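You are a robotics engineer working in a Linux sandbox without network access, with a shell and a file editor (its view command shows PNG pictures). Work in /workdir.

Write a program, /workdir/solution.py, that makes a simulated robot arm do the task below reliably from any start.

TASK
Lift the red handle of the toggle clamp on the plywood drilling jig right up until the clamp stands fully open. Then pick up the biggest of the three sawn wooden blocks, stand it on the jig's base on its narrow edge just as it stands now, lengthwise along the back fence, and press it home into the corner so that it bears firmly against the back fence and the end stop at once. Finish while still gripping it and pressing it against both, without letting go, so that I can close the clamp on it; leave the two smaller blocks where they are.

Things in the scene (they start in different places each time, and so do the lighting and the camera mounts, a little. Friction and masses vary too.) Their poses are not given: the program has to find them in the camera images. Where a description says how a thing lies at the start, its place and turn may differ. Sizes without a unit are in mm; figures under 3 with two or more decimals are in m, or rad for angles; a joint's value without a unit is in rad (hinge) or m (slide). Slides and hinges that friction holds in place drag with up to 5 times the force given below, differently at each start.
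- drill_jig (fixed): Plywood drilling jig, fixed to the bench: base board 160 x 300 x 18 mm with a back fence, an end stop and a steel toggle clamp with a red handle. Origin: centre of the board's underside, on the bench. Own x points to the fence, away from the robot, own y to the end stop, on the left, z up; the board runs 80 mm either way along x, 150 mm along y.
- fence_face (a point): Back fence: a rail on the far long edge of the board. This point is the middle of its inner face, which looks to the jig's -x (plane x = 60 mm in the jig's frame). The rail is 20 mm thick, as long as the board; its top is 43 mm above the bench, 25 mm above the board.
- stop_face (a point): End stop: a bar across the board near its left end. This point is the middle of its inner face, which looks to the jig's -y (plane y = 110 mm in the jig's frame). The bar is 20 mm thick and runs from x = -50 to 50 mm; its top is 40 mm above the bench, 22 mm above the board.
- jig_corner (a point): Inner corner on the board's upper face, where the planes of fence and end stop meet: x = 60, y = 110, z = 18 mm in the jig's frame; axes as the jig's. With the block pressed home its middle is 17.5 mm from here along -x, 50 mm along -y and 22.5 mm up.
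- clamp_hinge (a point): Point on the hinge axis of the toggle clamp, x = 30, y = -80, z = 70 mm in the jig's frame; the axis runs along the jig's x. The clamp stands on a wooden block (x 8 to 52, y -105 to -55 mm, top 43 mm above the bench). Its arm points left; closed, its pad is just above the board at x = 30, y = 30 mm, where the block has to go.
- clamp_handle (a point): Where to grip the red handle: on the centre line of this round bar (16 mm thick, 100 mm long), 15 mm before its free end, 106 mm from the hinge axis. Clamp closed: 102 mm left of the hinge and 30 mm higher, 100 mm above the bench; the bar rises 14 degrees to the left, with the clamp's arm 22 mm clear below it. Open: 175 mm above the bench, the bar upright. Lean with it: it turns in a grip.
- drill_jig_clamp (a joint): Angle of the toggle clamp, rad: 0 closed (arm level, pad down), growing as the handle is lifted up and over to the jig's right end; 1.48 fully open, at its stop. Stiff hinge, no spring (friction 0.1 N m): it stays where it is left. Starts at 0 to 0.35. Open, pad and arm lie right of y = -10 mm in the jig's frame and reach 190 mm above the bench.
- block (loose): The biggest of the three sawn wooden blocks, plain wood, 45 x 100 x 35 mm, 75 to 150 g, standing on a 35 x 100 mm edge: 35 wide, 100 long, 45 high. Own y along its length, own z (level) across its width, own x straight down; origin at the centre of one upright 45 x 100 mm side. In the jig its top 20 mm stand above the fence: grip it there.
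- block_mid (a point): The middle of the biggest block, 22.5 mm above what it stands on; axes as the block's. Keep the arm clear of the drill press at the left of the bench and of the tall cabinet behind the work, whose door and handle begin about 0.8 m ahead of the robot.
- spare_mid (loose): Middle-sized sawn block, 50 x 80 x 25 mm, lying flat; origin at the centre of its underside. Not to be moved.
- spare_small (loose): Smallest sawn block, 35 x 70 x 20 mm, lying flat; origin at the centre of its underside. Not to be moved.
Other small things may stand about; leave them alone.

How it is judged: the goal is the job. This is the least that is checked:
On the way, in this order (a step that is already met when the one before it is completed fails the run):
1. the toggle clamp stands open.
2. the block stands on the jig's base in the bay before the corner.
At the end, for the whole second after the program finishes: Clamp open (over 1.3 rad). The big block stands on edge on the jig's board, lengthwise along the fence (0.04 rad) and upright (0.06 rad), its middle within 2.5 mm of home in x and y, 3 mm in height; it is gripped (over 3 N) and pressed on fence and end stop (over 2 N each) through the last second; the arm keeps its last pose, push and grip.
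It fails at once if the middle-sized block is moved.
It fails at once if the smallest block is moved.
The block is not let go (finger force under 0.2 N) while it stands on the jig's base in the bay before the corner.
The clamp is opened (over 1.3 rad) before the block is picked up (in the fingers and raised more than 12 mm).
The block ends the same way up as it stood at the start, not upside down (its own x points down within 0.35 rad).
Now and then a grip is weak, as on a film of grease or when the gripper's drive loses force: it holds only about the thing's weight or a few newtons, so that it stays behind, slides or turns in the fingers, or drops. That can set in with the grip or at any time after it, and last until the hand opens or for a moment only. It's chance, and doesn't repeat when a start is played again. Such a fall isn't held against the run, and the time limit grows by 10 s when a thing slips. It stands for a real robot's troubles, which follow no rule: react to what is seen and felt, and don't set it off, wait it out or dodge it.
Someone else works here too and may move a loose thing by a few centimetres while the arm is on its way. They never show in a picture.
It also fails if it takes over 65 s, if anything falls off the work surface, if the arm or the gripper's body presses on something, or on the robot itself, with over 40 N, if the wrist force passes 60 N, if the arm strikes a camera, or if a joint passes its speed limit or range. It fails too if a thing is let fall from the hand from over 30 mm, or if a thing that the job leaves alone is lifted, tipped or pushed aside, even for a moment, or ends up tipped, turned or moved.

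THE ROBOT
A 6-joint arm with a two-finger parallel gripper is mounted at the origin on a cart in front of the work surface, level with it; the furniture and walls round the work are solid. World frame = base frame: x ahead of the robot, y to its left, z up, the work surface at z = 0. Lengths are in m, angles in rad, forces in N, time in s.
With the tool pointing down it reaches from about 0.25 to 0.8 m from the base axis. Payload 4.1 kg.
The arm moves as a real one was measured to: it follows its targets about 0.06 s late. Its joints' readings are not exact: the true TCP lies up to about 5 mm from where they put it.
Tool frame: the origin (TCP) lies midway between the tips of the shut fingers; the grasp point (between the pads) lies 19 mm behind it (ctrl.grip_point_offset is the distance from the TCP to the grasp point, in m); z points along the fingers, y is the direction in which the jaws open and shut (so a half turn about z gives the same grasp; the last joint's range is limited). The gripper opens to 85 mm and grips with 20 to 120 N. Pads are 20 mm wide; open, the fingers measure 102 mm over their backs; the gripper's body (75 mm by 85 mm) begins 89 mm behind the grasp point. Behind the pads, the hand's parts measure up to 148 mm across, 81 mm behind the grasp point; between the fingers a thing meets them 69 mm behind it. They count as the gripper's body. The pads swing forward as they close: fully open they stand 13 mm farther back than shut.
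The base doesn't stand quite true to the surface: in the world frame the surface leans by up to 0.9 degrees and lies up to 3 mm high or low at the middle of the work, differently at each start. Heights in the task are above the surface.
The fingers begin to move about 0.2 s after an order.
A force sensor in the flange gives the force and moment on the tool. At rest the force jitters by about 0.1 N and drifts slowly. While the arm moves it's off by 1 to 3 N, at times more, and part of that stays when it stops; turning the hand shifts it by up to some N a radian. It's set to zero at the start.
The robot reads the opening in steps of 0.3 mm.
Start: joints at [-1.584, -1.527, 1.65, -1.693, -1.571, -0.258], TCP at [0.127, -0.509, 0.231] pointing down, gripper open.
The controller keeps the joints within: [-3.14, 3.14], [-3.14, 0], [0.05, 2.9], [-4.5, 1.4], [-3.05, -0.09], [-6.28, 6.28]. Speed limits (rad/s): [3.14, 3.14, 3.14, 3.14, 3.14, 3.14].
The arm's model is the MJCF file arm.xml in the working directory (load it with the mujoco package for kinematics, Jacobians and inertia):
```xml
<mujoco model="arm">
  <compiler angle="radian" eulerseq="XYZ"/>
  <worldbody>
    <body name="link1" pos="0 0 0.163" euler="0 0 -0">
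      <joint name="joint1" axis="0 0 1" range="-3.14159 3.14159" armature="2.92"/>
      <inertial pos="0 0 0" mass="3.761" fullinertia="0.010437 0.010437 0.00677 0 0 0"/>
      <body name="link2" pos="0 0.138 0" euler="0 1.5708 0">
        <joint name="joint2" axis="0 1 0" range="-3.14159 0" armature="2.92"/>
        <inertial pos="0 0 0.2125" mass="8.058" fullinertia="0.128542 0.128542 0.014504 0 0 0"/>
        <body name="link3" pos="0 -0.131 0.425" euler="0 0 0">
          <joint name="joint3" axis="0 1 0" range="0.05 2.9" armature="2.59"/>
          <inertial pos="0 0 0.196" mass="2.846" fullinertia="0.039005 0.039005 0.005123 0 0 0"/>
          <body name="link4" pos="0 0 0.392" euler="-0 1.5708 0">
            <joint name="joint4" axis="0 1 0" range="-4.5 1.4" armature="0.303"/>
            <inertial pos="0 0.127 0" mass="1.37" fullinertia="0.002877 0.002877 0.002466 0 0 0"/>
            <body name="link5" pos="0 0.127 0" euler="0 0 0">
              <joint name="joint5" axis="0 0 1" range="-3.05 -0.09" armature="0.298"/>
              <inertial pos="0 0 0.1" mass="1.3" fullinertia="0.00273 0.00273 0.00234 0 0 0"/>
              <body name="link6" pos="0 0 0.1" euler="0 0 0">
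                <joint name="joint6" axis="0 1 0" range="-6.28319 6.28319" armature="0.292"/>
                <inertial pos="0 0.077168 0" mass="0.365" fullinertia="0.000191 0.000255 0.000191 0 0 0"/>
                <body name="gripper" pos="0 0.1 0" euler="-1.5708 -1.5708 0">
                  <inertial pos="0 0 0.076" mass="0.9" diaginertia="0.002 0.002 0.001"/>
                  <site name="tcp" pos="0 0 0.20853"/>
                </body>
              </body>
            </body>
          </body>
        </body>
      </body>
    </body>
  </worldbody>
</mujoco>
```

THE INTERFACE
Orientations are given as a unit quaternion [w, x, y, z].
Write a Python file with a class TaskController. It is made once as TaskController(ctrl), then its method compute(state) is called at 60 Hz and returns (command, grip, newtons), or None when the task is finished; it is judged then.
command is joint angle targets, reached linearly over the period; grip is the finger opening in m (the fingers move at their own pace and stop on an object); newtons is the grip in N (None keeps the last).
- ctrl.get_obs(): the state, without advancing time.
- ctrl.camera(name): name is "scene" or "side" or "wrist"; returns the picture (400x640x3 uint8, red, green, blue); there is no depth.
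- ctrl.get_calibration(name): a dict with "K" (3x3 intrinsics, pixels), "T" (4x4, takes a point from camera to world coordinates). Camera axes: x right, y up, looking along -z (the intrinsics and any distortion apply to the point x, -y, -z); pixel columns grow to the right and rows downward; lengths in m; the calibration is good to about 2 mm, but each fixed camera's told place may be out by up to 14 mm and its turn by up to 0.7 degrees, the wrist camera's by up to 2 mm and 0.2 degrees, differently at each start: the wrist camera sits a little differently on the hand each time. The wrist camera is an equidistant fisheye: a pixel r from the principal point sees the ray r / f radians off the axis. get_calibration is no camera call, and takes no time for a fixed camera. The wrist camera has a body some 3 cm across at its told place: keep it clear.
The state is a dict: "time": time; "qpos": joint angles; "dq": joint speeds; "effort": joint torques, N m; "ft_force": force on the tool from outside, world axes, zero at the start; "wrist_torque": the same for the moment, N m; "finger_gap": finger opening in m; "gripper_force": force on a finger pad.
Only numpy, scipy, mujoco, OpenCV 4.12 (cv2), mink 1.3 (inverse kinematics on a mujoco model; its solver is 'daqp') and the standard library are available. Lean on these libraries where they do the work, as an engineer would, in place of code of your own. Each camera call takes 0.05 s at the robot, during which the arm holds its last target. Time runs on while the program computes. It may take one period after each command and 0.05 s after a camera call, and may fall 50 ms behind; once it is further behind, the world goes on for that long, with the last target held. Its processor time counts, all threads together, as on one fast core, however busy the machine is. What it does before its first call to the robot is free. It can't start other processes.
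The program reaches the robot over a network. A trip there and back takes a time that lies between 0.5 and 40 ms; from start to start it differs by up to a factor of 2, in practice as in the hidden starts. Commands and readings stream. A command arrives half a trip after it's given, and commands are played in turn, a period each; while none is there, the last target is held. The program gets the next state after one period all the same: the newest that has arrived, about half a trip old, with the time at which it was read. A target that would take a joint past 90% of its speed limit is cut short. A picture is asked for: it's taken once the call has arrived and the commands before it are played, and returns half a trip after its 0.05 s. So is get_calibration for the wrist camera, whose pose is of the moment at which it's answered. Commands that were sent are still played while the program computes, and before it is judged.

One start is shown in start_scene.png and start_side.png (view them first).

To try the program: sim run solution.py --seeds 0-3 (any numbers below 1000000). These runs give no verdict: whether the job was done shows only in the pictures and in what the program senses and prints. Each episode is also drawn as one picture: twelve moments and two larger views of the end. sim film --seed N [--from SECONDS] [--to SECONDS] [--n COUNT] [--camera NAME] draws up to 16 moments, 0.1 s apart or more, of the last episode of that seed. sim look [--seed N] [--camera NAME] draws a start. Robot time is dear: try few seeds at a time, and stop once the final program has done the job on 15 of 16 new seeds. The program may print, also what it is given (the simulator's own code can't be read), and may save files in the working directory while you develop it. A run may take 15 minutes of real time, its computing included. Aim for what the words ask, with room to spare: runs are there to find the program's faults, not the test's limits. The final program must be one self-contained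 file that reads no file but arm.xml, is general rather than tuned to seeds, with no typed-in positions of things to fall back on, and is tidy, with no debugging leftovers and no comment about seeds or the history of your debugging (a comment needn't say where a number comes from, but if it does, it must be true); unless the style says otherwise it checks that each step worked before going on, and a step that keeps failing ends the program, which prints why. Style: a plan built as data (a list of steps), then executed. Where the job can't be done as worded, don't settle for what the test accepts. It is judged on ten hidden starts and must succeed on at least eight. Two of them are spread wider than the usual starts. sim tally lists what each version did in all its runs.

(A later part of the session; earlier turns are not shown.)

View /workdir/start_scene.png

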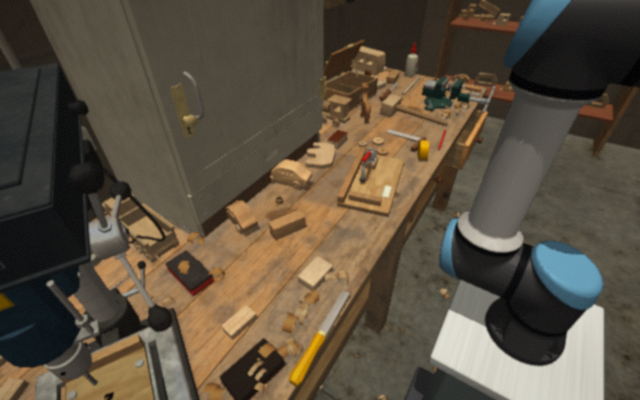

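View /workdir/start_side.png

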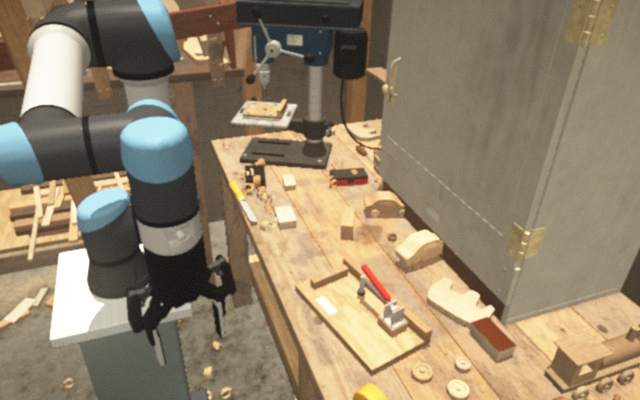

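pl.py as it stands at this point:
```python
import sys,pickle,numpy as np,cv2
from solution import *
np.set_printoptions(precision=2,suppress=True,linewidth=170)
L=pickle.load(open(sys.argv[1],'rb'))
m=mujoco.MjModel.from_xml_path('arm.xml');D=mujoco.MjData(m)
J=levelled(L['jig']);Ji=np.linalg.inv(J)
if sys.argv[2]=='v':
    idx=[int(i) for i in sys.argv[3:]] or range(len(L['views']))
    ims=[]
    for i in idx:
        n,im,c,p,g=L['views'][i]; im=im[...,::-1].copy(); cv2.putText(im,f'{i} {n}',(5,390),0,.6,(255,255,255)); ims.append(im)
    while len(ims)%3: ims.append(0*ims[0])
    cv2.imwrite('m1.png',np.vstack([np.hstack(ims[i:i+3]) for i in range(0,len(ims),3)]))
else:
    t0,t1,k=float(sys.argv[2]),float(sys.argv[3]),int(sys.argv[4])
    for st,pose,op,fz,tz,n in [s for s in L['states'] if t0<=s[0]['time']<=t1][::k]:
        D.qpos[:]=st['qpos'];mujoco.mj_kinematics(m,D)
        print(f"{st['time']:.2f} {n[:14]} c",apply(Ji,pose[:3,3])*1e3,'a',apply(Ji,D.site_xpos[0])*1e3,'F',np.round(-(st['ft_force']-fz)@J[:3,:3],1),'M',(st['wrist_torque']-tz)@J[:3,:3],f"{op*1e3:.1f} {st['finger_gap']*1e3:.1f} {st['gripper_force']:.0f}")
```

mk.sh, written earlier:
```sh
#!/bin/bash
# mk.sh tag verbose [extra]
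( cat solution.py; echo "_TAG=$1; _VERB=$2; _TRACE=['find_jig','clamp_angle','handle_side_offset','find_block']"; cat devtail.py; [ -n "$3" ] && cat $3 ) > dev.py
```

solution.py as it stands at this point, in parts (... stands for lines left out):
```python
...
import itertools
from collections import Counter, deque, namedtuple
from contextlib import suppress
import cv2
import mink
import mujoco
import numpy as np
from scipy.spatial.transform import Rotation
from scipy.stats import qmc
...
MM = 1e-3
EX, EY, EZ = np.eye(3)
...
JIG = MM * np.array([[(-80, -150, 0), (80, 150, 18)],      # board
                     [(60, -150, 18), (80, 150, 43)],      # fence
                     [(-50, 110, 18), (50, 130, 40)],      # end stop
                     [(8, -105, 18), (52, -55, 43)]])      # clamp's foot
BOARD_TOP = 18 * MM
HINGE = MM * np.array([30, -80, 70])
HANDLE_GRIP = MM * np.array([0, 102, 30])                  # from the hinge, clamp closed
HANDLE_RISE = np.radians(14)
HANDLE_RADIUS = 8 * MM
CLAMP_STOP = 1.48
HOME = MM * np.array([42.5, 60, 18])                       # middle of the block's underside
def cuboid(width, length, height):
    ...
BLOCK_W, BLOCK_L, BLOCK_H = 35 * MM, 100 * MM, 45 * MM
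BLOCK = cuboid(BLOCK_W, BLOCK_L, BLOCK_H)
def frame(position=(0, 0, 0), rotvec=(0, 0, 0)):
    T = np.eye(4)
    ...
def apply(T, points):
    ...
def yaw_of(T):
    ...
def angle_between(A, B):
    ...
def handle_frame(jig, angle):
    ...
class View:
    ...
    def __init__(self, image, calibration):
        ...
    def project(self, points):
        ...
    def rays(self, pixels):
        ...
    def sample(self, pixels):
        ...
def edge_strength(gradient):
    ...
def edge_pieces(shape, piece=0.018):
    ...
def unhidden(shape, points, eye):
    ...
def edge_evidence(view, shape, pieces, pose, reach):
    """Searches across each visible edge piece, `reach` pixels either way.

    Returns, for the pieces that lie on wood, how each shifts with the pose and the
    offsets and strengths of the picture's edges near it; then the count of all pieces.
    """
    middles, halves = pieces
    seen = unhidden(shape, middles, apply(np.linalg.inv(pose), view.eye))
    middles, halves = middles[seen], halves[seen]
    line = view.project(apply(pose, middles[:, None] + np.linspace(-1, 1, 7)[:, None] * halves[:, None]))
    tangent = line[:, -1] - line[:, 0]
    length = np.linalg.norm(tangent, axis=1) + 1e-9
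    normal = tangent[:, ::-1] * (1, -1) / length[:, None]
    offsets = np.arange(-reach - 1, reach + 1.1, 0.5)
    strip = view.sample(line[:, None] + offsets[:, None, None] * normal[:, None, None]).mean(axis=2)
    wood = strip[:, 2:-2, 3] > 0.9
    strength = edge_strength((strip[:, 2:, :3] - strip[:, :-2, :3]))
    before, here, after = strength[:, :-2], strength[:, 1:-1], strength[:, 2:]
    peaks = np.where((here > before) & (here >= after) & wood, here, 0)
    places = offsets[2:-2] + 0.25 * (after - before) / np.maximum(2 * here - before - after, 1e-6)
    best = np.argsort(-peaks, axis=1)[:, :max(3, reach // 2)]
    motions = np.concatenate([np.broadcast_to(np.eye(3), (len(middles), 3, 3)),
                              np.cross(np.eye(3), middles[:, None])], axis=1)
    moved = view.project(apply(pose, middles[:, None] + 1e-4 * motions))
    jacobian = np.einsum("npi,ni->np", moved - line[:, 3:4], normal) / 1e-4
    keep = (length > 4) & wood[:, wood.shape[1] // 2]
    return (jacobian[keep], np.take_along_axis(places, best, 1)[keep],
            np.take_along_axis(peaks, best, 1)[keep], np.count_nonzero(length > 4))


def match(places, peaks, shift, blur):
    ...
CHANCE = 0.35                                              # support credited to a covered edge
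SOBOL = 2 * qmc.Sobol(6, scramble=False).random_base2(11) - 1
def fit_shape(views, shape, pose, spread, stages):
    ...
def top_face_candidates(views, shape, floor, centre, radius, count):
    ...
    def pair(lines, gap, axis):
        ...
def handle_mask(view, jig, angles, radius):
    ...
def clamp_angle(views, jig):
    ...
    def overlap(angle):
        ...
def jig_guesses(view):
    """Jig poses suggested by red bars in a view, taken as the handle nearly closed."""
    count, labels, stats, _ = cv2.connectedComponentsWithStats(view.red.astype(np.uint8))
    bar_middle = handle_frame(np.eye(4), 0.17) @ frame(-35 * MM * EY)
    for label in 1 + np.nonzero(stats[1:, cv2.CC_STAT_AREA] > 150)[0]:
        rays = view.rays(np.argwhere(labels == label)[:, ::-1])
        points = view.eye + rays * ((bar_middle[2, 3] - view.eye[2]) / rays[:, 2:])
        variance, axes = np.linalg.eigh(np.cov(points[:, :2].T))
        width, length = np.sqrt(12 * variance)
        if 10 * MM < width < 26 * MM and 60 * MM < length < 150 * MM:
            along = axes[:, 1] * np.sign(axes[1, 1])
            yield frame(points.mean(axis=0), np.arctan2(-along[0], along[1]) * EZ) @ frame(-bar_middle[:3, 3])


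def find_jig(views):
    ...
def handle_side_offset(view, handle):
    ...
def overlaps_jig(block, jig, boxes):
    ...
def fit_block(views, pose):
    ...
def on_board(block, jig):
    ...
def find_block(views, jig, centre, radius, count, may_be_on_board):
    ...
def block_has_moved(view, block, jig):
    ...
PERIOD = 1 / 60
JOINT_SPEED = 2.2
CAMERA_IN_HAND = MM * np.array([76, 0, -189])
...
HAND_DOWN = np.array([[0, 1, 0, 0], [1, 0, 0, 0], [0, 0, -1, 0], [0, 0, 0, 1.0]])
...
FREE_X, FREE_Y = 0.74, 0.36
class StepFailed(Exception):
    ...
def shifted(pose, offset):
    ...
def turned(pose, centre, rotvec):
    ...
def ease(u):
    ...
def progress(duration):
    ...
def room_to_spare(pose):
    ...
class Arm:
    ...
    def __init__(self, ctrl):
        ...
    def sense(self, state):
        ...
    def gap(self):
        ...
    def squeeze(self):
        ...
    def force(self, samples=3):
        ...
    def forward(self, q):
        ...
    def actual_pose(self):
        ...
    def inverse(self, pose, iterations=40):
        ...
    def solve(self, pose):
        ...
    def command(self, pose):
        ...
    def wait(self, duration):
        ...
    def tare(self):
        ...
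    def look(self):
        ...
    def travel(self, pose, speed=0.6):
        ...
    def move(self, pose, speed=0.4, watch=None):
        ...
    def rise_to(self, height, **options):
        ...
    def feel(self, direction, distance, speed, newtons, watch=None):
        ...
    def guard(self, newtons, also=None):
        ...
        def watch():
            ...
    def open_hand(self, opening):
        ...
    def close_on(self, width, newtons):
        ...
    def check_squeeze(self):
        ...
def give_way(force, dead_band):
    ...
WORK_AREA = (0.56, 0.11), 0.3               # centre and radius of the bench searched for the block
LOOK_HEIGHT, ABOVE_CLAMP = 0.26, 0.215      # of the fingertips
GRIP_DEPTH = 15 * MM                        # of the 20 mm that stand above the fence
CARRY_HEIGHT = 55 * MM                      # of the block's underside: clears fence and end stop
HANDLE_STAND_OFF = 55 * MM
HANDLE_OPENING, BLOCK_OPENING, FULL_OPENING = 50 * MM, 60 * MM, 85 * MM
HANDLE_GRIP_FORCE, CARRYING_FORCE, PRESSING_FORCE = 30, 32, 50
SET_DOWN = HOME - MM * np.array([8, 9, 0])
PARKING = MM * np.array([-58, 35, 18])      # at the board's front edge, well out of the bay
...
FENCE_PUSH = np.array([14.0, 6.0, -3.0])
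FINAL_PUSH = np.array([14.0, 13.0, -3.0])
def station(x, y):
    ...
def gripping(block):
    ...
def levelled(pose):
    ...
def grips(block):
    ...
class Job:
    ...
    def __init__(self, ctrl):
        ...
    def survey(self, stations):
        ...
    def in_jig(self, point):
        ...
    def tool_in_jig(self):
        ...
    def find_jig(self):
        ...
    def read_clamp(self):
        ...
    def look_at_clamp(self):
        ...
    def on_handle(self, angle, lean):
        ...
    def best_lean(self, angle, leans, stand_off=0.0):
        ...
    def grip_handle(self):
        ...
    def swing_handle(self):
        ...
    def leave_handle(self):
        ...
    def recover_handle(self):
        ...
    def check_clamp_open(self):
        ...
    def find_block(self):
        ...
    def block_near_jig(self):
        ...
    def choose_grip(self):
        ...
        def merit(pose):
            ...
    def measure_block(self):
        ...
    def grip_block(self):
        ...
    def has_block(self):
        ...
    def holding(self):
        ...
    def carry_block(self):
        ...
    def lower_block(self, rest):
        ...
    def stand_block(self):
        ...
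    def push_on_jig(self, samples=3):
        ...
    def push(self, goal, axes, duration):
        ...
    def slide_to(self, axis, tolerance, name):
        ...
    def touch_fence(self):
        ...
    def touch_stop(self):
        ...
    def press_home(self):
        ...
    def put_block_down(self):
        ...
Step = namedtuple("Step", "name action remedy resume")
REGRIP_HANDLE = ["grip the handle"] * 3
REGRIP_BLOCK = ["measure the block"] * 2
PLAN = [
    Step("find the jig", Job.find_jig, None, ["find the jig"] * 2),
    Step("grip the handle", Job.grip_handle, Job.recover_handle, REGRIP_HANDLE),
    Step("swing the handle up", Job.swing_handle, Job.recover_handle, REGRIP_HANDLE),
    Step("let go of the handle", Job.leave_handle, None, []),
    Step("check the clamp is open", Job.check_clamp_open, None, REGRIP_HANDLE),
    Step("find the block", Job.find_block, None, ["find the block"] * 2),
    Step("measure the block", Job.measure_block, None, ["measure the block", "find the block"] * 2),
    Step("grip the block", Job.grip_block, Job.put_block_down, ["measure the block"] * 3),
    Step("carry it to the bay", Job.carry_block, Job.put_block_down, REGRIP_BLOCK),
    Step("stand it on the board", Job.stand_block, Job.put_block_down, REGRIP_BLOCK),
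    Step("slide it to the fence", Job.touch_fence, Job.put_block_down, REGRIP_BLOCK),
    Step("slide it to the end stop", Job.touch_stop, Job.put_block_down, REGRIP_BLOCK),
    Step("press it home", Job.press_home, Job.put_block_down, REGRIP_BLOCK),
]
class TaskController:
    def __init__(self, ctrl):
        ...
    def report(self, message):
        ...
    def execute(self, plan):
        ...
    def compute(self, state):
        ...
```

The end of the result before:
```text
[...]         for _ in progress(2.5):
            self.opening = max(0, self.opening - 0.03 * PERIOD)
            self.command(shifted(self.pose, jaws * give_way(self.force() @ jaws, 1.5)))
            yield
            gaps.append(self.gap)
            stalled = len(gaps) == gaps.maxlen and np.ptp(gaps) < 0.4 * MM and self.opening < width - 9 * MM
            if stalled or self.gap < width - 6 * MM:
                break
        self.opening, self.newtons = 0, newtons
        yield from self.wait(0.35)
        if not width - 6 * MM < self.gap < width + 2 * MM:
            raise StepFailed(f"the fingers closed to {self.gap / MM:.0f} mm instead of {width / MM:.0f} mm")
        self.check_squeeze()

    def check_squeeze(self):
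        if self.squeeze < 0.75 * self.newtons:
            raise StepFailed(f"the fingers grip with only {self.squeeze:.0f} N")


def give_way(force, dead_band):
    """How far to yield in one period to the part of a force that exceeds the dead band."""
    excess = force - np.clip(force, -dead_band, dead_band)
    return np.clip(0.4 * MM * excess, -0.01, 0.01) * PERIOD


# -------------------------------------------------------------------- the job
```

```bash
cd /workdir; sed -i 's/    count, labels, stats, _ = cv2/    _, labels, stats, _ = cv2/; s/edge_strength((strip\[:, 2:, :3\] - strip\[:, :-2, :3\]))/edge_strength(strip[:, 2:, :3] - strip[:, :-2, :3])/' solution.py; sim run solution.py --seeds 100-107
```

```text
seed 100: ran (50.26 s, 1.15 s of it while the program computed)
  peaks (forces smoothed over 0.04 s; joint_speed as a share of its limit): {'wrist_N': 18.39, 'joint_speed': 0.69}
  printed:
     29.1 s  could not stand it on the board: the block slides in the fingers
     48.9 s  done: clamp open at 1.47 rad; block gripped with 51 N, pushed towards the fence with 14 N and the end stop with 12 N
seed 101: ran (36.62 s, 0.93 s of it while the program computed)
  peaks (forces smoothed over 0.04 s; joint_speed as a share of its limit): {'wrist_N': 18.92, 'joint_speed': 0.69}
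  printed:
     35.3 s  done: clamp open at 1.48 rad; block gripped with 50 N, pushed towards the fence with 14 N and the end stop with 12 N
seed 102: ran (36.07 s, 0.95 s of it while the program computed)
  peaks (forces smoothed over 0.04 s; joint_speed as a share of its limit): {'wrist_N': 19.05, 'joint_speed': 0.69}; upsets: ['block was moved 26 mm at 16.8 s']
  printed:
     34.8 s  done: clamp open at 1.47 rad; block gripped with 50 N, pushed towards the fence with 14 N and the end stop with 12 N
seed 103: ran (36.42 s, 0.91 s of it while the program computed)
  peaks (forces smoothed over 0.04 s; joint_speed as a share of its limit): {'wrist_N': 20.2, 'joint_speed': 0.69}; upsets: ['block was moved 18 mm at 13.8 s']
  printed:
     35.1 s  done: clamp open at 1.48 rad; block gripped with 50 N, pushed towards the fence with 14 N and the end stop with 13 N
seed 104: ran (35.03 s, 0.95 s of it while the program computed)
  peaks (forces smoothed over 0.04 s; joint_speed as a share of its limit): {'wrist_N': 18.72, 'joint_speed': 0.69}
  printed:
     33.7 s  done: clamp open at 1.47 rad; block gripped with 50 N, pushed towards the fence with 14 N and the end stop with 13 N
seed 105: ran (36.48 s, 0.86 s of it while the program computed)
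  peaks (forces smoothed over 0.04 s; joint_speed as a share of its limit): {'wrist_N': 19.19, 'joint_speed': 0.69}; upsets: ['block was moved 29 mm at 17.0 s']
  printed:
     35.2 s  done: clamp open at 1.50 rad; block gripped with 50 N, pushed towards the fence with 14 N and the end stop with 12 N
seed 106: ran (34.84 s, 0.9 s of it while the program computed)
  peaks (forces smoothed over 0.04 s; joint_speed as a share of its limit): {'wrist_N': 18.53, 'joint_speed': 0.69}
  printed:
     33.5 s  done: clamp open at 1.49 rad; block gripped with 50 N, pushed towards the fence with 14 N and the end stop with 12 N
seed 107: ran (36.22 s, 1.16 s of it while the program computed)
  peaks (forces smoothed over 0.04 s; joint_speed as a share of its limit): {'wrist_N': 24.26, 'joint_speed': 0.69}
  printed:
     34.9 s  done: clamp open at 1.48 rad; block gripped with 50 N, pushed towards the fence with 14 N and the end stop with 12 N
seed 100 drawn, picture: /workdir/pics/film_39_100.png
seed 101 drawn, picture: /workdir/pics/film_39_101.png
seed 102 drawn, picture: /workdir/pics/film_39_102.png
seed 103 drawn, picture: /workdir/pics/film_39_103.png
seed 104 drawn, picture: /workdir/pics/film_39_104.png
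seed 105 drawn, picture: /workdir/pics/film_39_105.png
seed 106 drawn, picture: /workdir/pics/film_39_106.png
seed 107 drawn, picture: /workdir/pics/film_39_107.png
8 run
```

```bash
cd /workdir; sim run solution.py --seeds 108-115; sim film --seed 100 --from 26 --to 44 --n 12 --camera wrist
```

```text
seed 108: ran (38.58 s, 1.47 s of it while the program computed)
  peaks (forces smoothed over 0.04 s; joint_speed as a share of its limit): {'wrist_N': 19.73, 'joint_speed': 0.69}; upsets: ['block was moved 27 mm at 14.9 s']
  printed:
     15.2 s  could not find the block: no block of the right size stands on edge in sight
     37.3 s  done: clamp open at 1.50 rad; block gripped with 50 N, pushed towards the fence with 14 N and the end stop with 13 N
seed 109: ran (36.95 s, 1.0 s of it while the program computed)
  peaks (forces smoothed over 0.04 s; joint_speed as a share of its limit): {'wrist_N': 20.34, 'joint_speed': 0.69}
  printed:
     35.6 s  done: clamp open at 1.47 rad; block gripped with 50 N, pushed towards the fence with 14 N and the end stop with 12 N
seed 110: ran (36.02 s, 0.94 s of it while the program computed)
  peaks (forces smoothed over 0.04 s; joint_speed as a share of its limit): {'wrist_N': 18.18, 'joint_speed': 0.69}
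  printed:
     34.7 s  done: clamp open at 1.48 rad; block gripped with 50 N, pushed towards the fence with 14 N and the end stop with 12 N
seed 111: ran (42.43 s, 1.01 s of it while the program computed)
  peaks (forces smoothed over 0.04 s; joint_speed as a share of its limit): {'wrist_N': 18.58, 'joint_speed': 0.69}
  printed:
     22.5 s  could not grip the block: the fingers grip with only 9 N
     41.1 s  done: clamp open at 1.52 rad; block gripped with 50 N, pushed towards the fence with 14 N and the end stop with 12 N
seed 112: ran (39.34 s, 0.96 s of it while the program computed)
  peaks (forces smoothed over 0.04 s; joint_speed as a share of its limit): {'wrist_N': 18.53, 'joint_speed': 0.69}
  printed:
     38.0 s  done: clamp open at 1.48 rad; block gripped with 50 N, pushed towards the fence with 14 N and the end stop with 13 N
seed 113: ran (34.08 s, 1.03 s of it while the program computed)
  peaks (forces smoothed over 0.04 s; joint_speed as a share of its limit): {'wrist_N': 37.56, 'joint_speed': 0.69}
  printed:
     32.8 s  done: clamp open at 1.49 rad; block gripped with 50 N, pushed towards the fence with 14 N and the end stop with 13 N
seed 114: ran (36.01 s, 0.92 s of it while the program computed)
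  peaks (forces smoothed over 0.04 s; joint_speed as a share of its limit): {'wrist_N': 20.4, 'joint_speed': 0.69}
  printed:
     34.7 s  done: clamp open at 1.45 rad; block gripped with 50 N, pushed towards the fence with 14 N and the end stop with 12 N
seed 115: ran (35.73 s, 1.07 s of it while the program computed)
  peaks (forces smoothed over 0.04 s; joint_speed as a share of its limit): {'wrist_N': 21.59, 'joint_speed': 0.69}
  printed:
     34.4 s  done: clamp open at 1.46 rad; block gripped with 50 N, pushed towards the fence with 14 N and the end stop with 12 N
seed 108 drawn, picture: /workdir/pics/film_47_108.png
seed 109 drawn, picture: /workdir/pics/film_47_109.png
seed 110 drawn, picture: /workdir/pics/film_47_110.png
seed 111 drawn, picture: /workdir/pics/film_47_111.png
seed 112 drawn, picture: /workdir/pics/film_47_112.png
seed 113 drawn, picture: /workdir/pics/film_47_113.png
seed 114 drawn, picture: /workdir/pics/film_47_114.png
seed 115 drawn, picture: /workdir/pics/film_47_115.png
8 run
picture: /workdir/pics/part_0_100.png
```

```bash
cd /workdir; python -c "
import cv2,glob,numpy as np
F=sorted(glob.glob('pics/film_39_*')+glob.glob('pics/film_47_*'),key=lambda f:f[-7:])
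T=[]
for f in F:
    im=cv2.imread(f); t=np.hstack([cv2.resize(im[810:1000,220:370],(237,300),interpolation=cv2.INTER_CUBIC),im[780:1080,810:1050]]); cv2.putText(t,f[-7:-4],(3,20),0,.7,(255,255,255),2); T.append(t)
cv2.imwrite('m1.png',np.vstack([np.hstack(T[i:i+4]) for i in range(0,16,4)]))"; ./mk.sh 7 1; sim run dev.py --seeds 113
```

View /workdir/m1.png

View /workdir/pics/part_0_100.png

```text
seed 113: ran (34.02 s, 0.74 s of it while the program computed)
  peaks (forces smoothed over 0.04 s; joint_speed as a share of its limit): {'wrist_N': 30.33, 'joint_speed': 0.69}
  printed:
            find_jig [ 0.51  -0.131  0.003] 0.194 [0.721 0.683]
            clamp_angle [0.04  0.812]
      1.9 ok find the jig: tcp [-29.3  57.9 257.6] F [ 3.  -0.2 -1. ] gap 85.0 gf 0
      6.0 ok grip the handle: tcp [28.   7.4 91.9] F [ 0.  -2.3 -1.2] gap 13.3 gf 35
      8.3 ok swing the handle up: tcp [ 27.2 -77.7 159.4] F [  5.3 -16.7   2.3] gap 13.3 gf 35
      9.2 ok let go of the handle: tcp [ 28. -79. 222.] F [-0.4 -0.2  0.2] gap 50.1 gf 0
            clamp_angle [1.49 0.78]
     11.5 ok check the clamp is open: tcp [-96.4  57.5 257.5] F [ 0.7 -0.5  1.1] gap 50.1 gf 0
            find_block [0.612 0.183 0.004] 2.507 [0.681 0.771 0.739]
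     13.8 ok find the block: tcp [ 91.1 360.3 257.3] F [ 0.5 -1.1  0.7] gap 85.0 gf 0
            find_block [0.611 0.185 0.006] 2.507 [0.674 0.688]
     16.6 ok measure the block: tcp [171.3 202.8 117.3] F [1.3 0.2 1. ] gap 85.0 gf 0
            find_block [0.611 0.184 0.004] 2.501 [0.715]
     19.7 ok grip the block: tcp [160.1 290.4  34. ] F [-0.   0.4 -3.5] gap 33.0 gf 33
     22.4 ok carry it to the bay: tcp [34.5 51.1 84.9] F [-0.8  1.7 -0.4] gap 33.0 gf 32
     25.9 ok stand it on the board: tcp [34.9 50.7 51.1] F [-0.6  0.9 -4.1] gap 31.7 gf 50
     27.4 ok slide it to the fence: tcp [40.9 50.7 51.1] F [ 2.3  1.1 -3.6] gap 31.7 gf 50
     29.4 ok slide it to the end stop: tcp [41.  63.6 51.2] F [ 0.3  7.5 -1.4] gap 31.7 gf 50
     32.6 ok press it home: tcp [41.5 63.7 51.3] F [14.  12.7 -3.1] gap 31.7 gf 50
     32.6 s  done: clamp open at 1.49 rad; block gripped with 50 N, pushed towards the fence with 14 N and the end stop with 13 N
    data/run_7_1309.pkl
seed 113 drawn, picture: /workdir/pics/film_48_113.png
1 run
```

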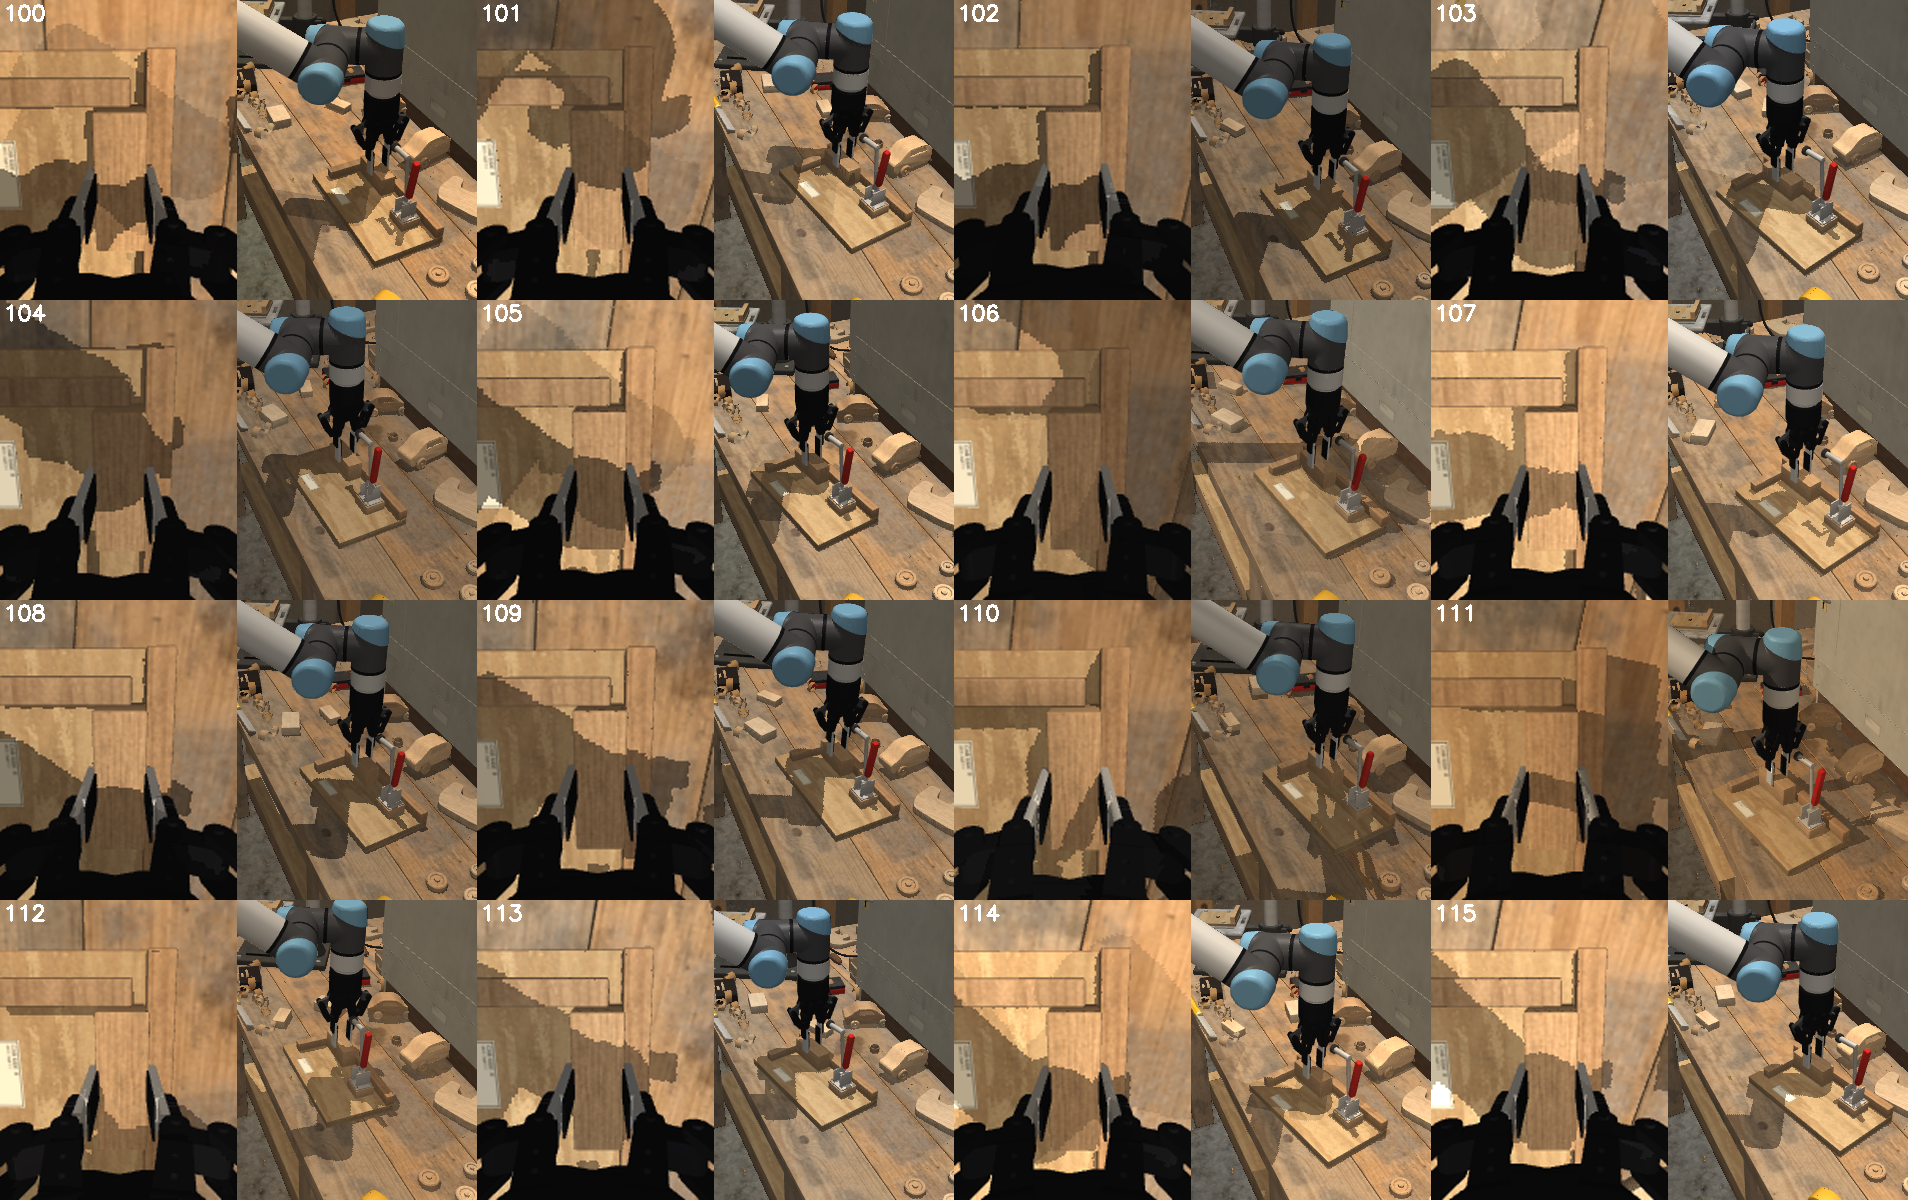

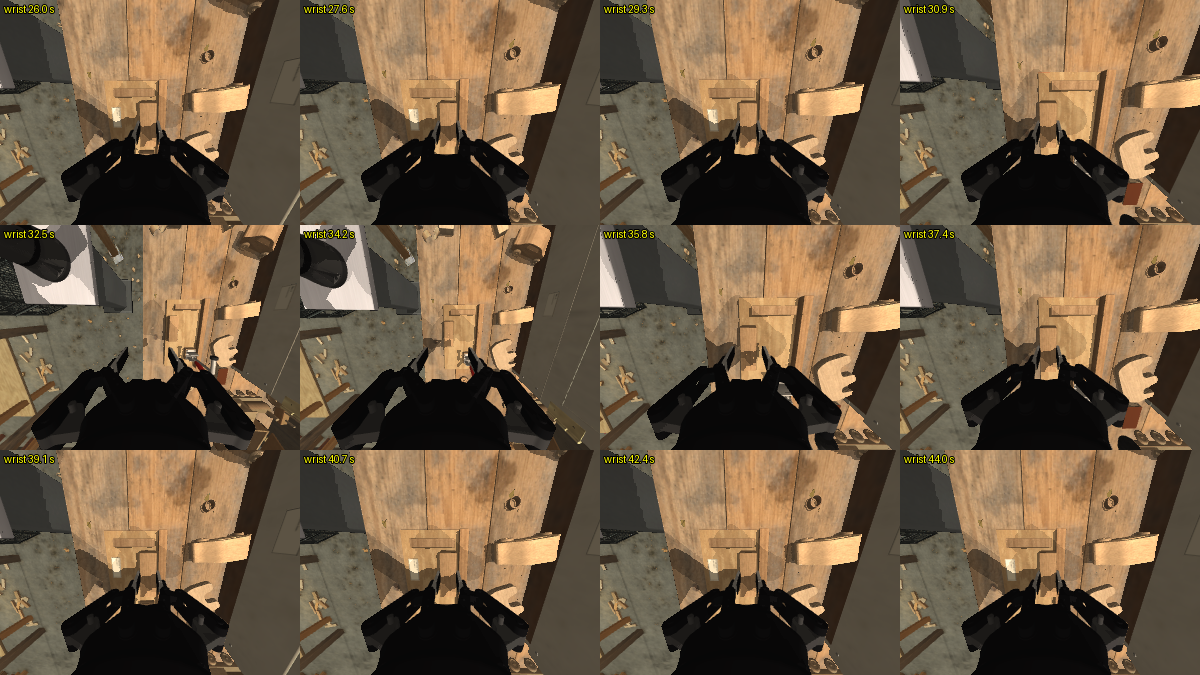

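```bash
cd /workdir; python pl.py data/run_7_1309.pkl 5.3 8.5 5 | cut -c1-140; python pl.py data/run_7_1309.pkl v 0 1 2
```

```text
5.30 grip the handl c [27.9   7.25 91.88] a [27.9   7.24 91.9 ] F [ 0.1 -0.1 -0.1] M [ 1.31 -0.07 -0.04] 13.0 20.0 0
5.38 grip the handl c [27.9   7.25 91.88] a [27.91  7.25 91.89] F [-0.1 -0.4 -0.2] M [ 1.3  -0.07 -0.05] 10.5 17.4 0
5.47 grip the handl c [27.9   7.25 91.88] a [27.93  7.25 91.88] F [-1.2 -0.3  0.1] M [ 1.4  -0.26  0.21] 8.0 14.9 6
5.55 grip the handl c [27.9   7.25 91.88] a [27.97  7.33 91.87] F [-0.4 -1.4 -0.4] M [ 1.47 -0.14  0.05] 5.5 13.9 20
5.63 grip the handl c [27.9   7.25 91.88] a [27.96  7.32 91.87] F [-0.3 -1.  -0.4] M [ 1.46 -0.14  0.05] 3.0 13.9 20
5.72 grip the handl c [27.9   7.25 91.88] a [27.99  7.38 91.9 ] F [ 0.2 -2.5 -1.3] M [ 1.57 -0.04 -0.08] 0.0 13.3 35
5.80 grip the handl c [27.9   7.25 91.88] a [28.    7.37 91.91] F [-0.1 -2.3 -1. ] M [ 1.57 -0.06 -0.07] 0.0 13.3 35
5.88 grip the handl c [27.9   7.25 91.88] a [27.99  7.39 91.91] F [ 0.1 -2.3 -1.1] M [ 1.55 -0.05 -0.07] 0.0 13.3 35
5.97 grip the handl c [27.9   7.25 91.88] a [27.99  7.38 91.91] F [ 0.1 -2.3 -1.1] M [ 1.56 -0.05 -0.07] 0.0 13.3 35
6.05 swing the hand c [27.89  7.1  92.48] a [27.97  7.39 91.86] F [-0.2 -2.4 -0.9] M [ 1.57 -0.08 -0.02] 0.0 13.3 35
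6.13 swing the hand c [27.88  6.55 94.57] a [27.9   7.55 91.96] F [-2.7 -3.   5.4] M [ 3.03 -0.49  0.47] 0.0 13.3 35
6.22 swing the hand c [27.87  5.49 98.13] a [27.88  7.22 93.64] F [-1.8 -4.8  5.2] M [ 3.   -0.59  0.58] 0.0 13.3 36
6.30 swing the hand c [ 27.84   3.73 103.09] a [27.9   6.21 97.19] F [-1.4 -4.5  4.5] M [ 2.99 -0.57  0.48] 0.0 13.3 36
6.38 swing the hand c [ 27.81   1.39 108.56] a [ 27.94   4.46 102.21] F [-1.4 -4.1  4.6] M [ 2.9  -0.48  0.35] 0.0 13.3 36
6.47 swing the hand c [ 27.78  -1.3  113.86] a [ 27.97   2.01 107.94] F [-1.4 -5.1  4.7] M [ 2.7  -0.53  0.36] 0.0 13.3 35
6.55 swing the hand c [ 27.76  -4.34 118.97] a [ 27.96  -0.79 113.4 ] F [-2.8 -3.5  5.7] M [ 2.55 -0.71  0.41] 0.0 13.3 35
6.63 swing the hand c [ 27.73  -7.71 123.86] a [ 27.94  -3.84 118.56] F [-3.1 -2.5  5.3] M [ 2.41 -0.83  0.4 ] 0.0 13.3 35
6.72 swing the hand c [ 27.71 -11.41 128.52] a [ 27.92  -7.19 123.44] F [-3.2 -3.7  4.9] M [ 2.28 -0.93  0.37] 0.0 13.3 35
6.80 swing the hand c [ 27.68 -15.4  132.92] a [ 27.89 -10.89 128.13] F [-4.  -2.9  5.4] M [ 2.12 -0.95  0.31] 0.0 13.3 35
6.88 swing the hand c [ 27.66 -19.68 137.04] a [ 27.86 -14.87 132.51] F [-2.5 -2.3  5.1] M [ 1.99 -0.9   0.25] 0.0 13.3 35
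6.97 swing the hand c [ 27.64 -24.22 140.88] a [ 27.8  -19.14 136.62] F [-2.3 -2.8  5.3] M [ 1.83 -0.93  0.14] 0.0 13.3 35
7.05 swing the hand c [ 27.62 -29.01 144.4 ] a [ 27.75 -23.68 140.36] F [-1.6 -0.8  5.3] M [ 1.64 -0.92  0.04] 0.0 13.3 35
7.13 swing the hand c [ 27.61 -34.03 147.58] a [ 27.71 -28.47 143.9 ] F [-2.2 -0.8  7.2] M [ 1.46 -0.9  -0.  ] 0.0 13.3 35
7.22 swing the hand c [ 27.59 -39.27 150.39] a [ 27.65 -33.46 147.04] F [-1.1 -1.2  7.1] M [ 1.32 -0.75 -0.08] 0.0 13.3 35
7.30 swing the hand c [ 27.58 -44.67 152.86] a [ 27.59 -38.69 149.86] F [-1.9 -2.9  6.5] M [ 1.2  -0.61 -0.13] 0.0 13.3 35
7.38 swing the hand c [ 27.57 -50.23 154.95] a [ 27.55 -44.07 152.34] F [-1.3 -3.1  8.8] M [ 1.06 -0.36 -0.18] 0.0 13.3 34
7.47 swing the hand c [ 27.56 -55.92 156.64] a [ 27.48 -49.65 154.42] F [ 0.2 -2.5  6.6] M [ 0.93 -0.23 -0.2 ] 0.0 13.3 34
7.55 swing the hand c [ 27.55 -61.71 157.98] a [ 27.41 -55.33 156.15] F [ 0.3 -3.   7.7] M [ 0.79 -0.07 -0.19] 0.0 13.3 34
7.63 swing the hand c [ 27.55 -67.58 158.89] a [ 27.35 -61.09 157.44] F [-0.2 -5.2  7.5] M [ 0.64  0.18 -0.13] 0.0 13.3 34
7.72 swing the hand c [ 27.55 -72.79 159.37] a [ 27.29 -66.97 158.36] F [ 2.2 -2.5  7.3] M [ 0.52  0.38 -0.08] 0.0 13.3 34
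7.80 swing the hand c [ 27.55 -76.49 159.54] a [ 27.23 -72.36 158.79] F [ 1.7 -3.1  5. ] M [0.43 0.46 0.02] 0.0 13.3 34
7.88 swing the hand c [ 27.55 -79.12 159.57] a [ 27.19 -76.12 158.94] F [ 2.9 -3.2  5.4] M [0.36 0.58 0.08] 0.0 13.3 34
7.97 swing the hand c [ 27.55 -80.98 159.54] a [ 27.18 -78.01 159.06] F [  4.8 -17.6   0.7] M [4.45 1.03 0.26] 0.0 13.3 35
8.05 swing the hand c [ 27.55 -80.84 159.54] a [ 27.21 -77.96 159.46] F [  6.9 -29.   -6.3] M [7.89 1.61 0.58] 0.0 13.3 36
8.13 swing the hand c [ 27.55 -80.34 159.55] a [ 27.23 -77.79 159.51] F [  6.7 -24.7  -2.7] M [6.18 1.62 0.59] 0.0 13.3 36
8.22 swing the hand c [ 27.55 -79.95 159.55] a [ 27.22 -77.7  159.44] F [  6.1 -18.9   0.8] M [4.43 1.4  0.48] 0.0 13.3 36
8.30 let go of the  c [ 27.55 -79.91 159.55] a [ 27.22 -77.7  159.4 ] F [  5.3 -15.9   2.8] M [3.49 1.24 0.4 ] 50.0 13.3 35
8.38 let go of the  c [ 27.55 -79.91 159.55] a [ 27.21 -77.72 159.35] F [  5.3 -16.1   2.3] M [3.63 1.21 0.39] 50.0 13.3 35
8.47 let go of the  c [ 27.55 -79.91 159.55] a [ 27.23 -77.73 159.38] F [  5.4 -16.6   2.2] M [3.74 1.19 0.37] 50.0 13.3 35
```

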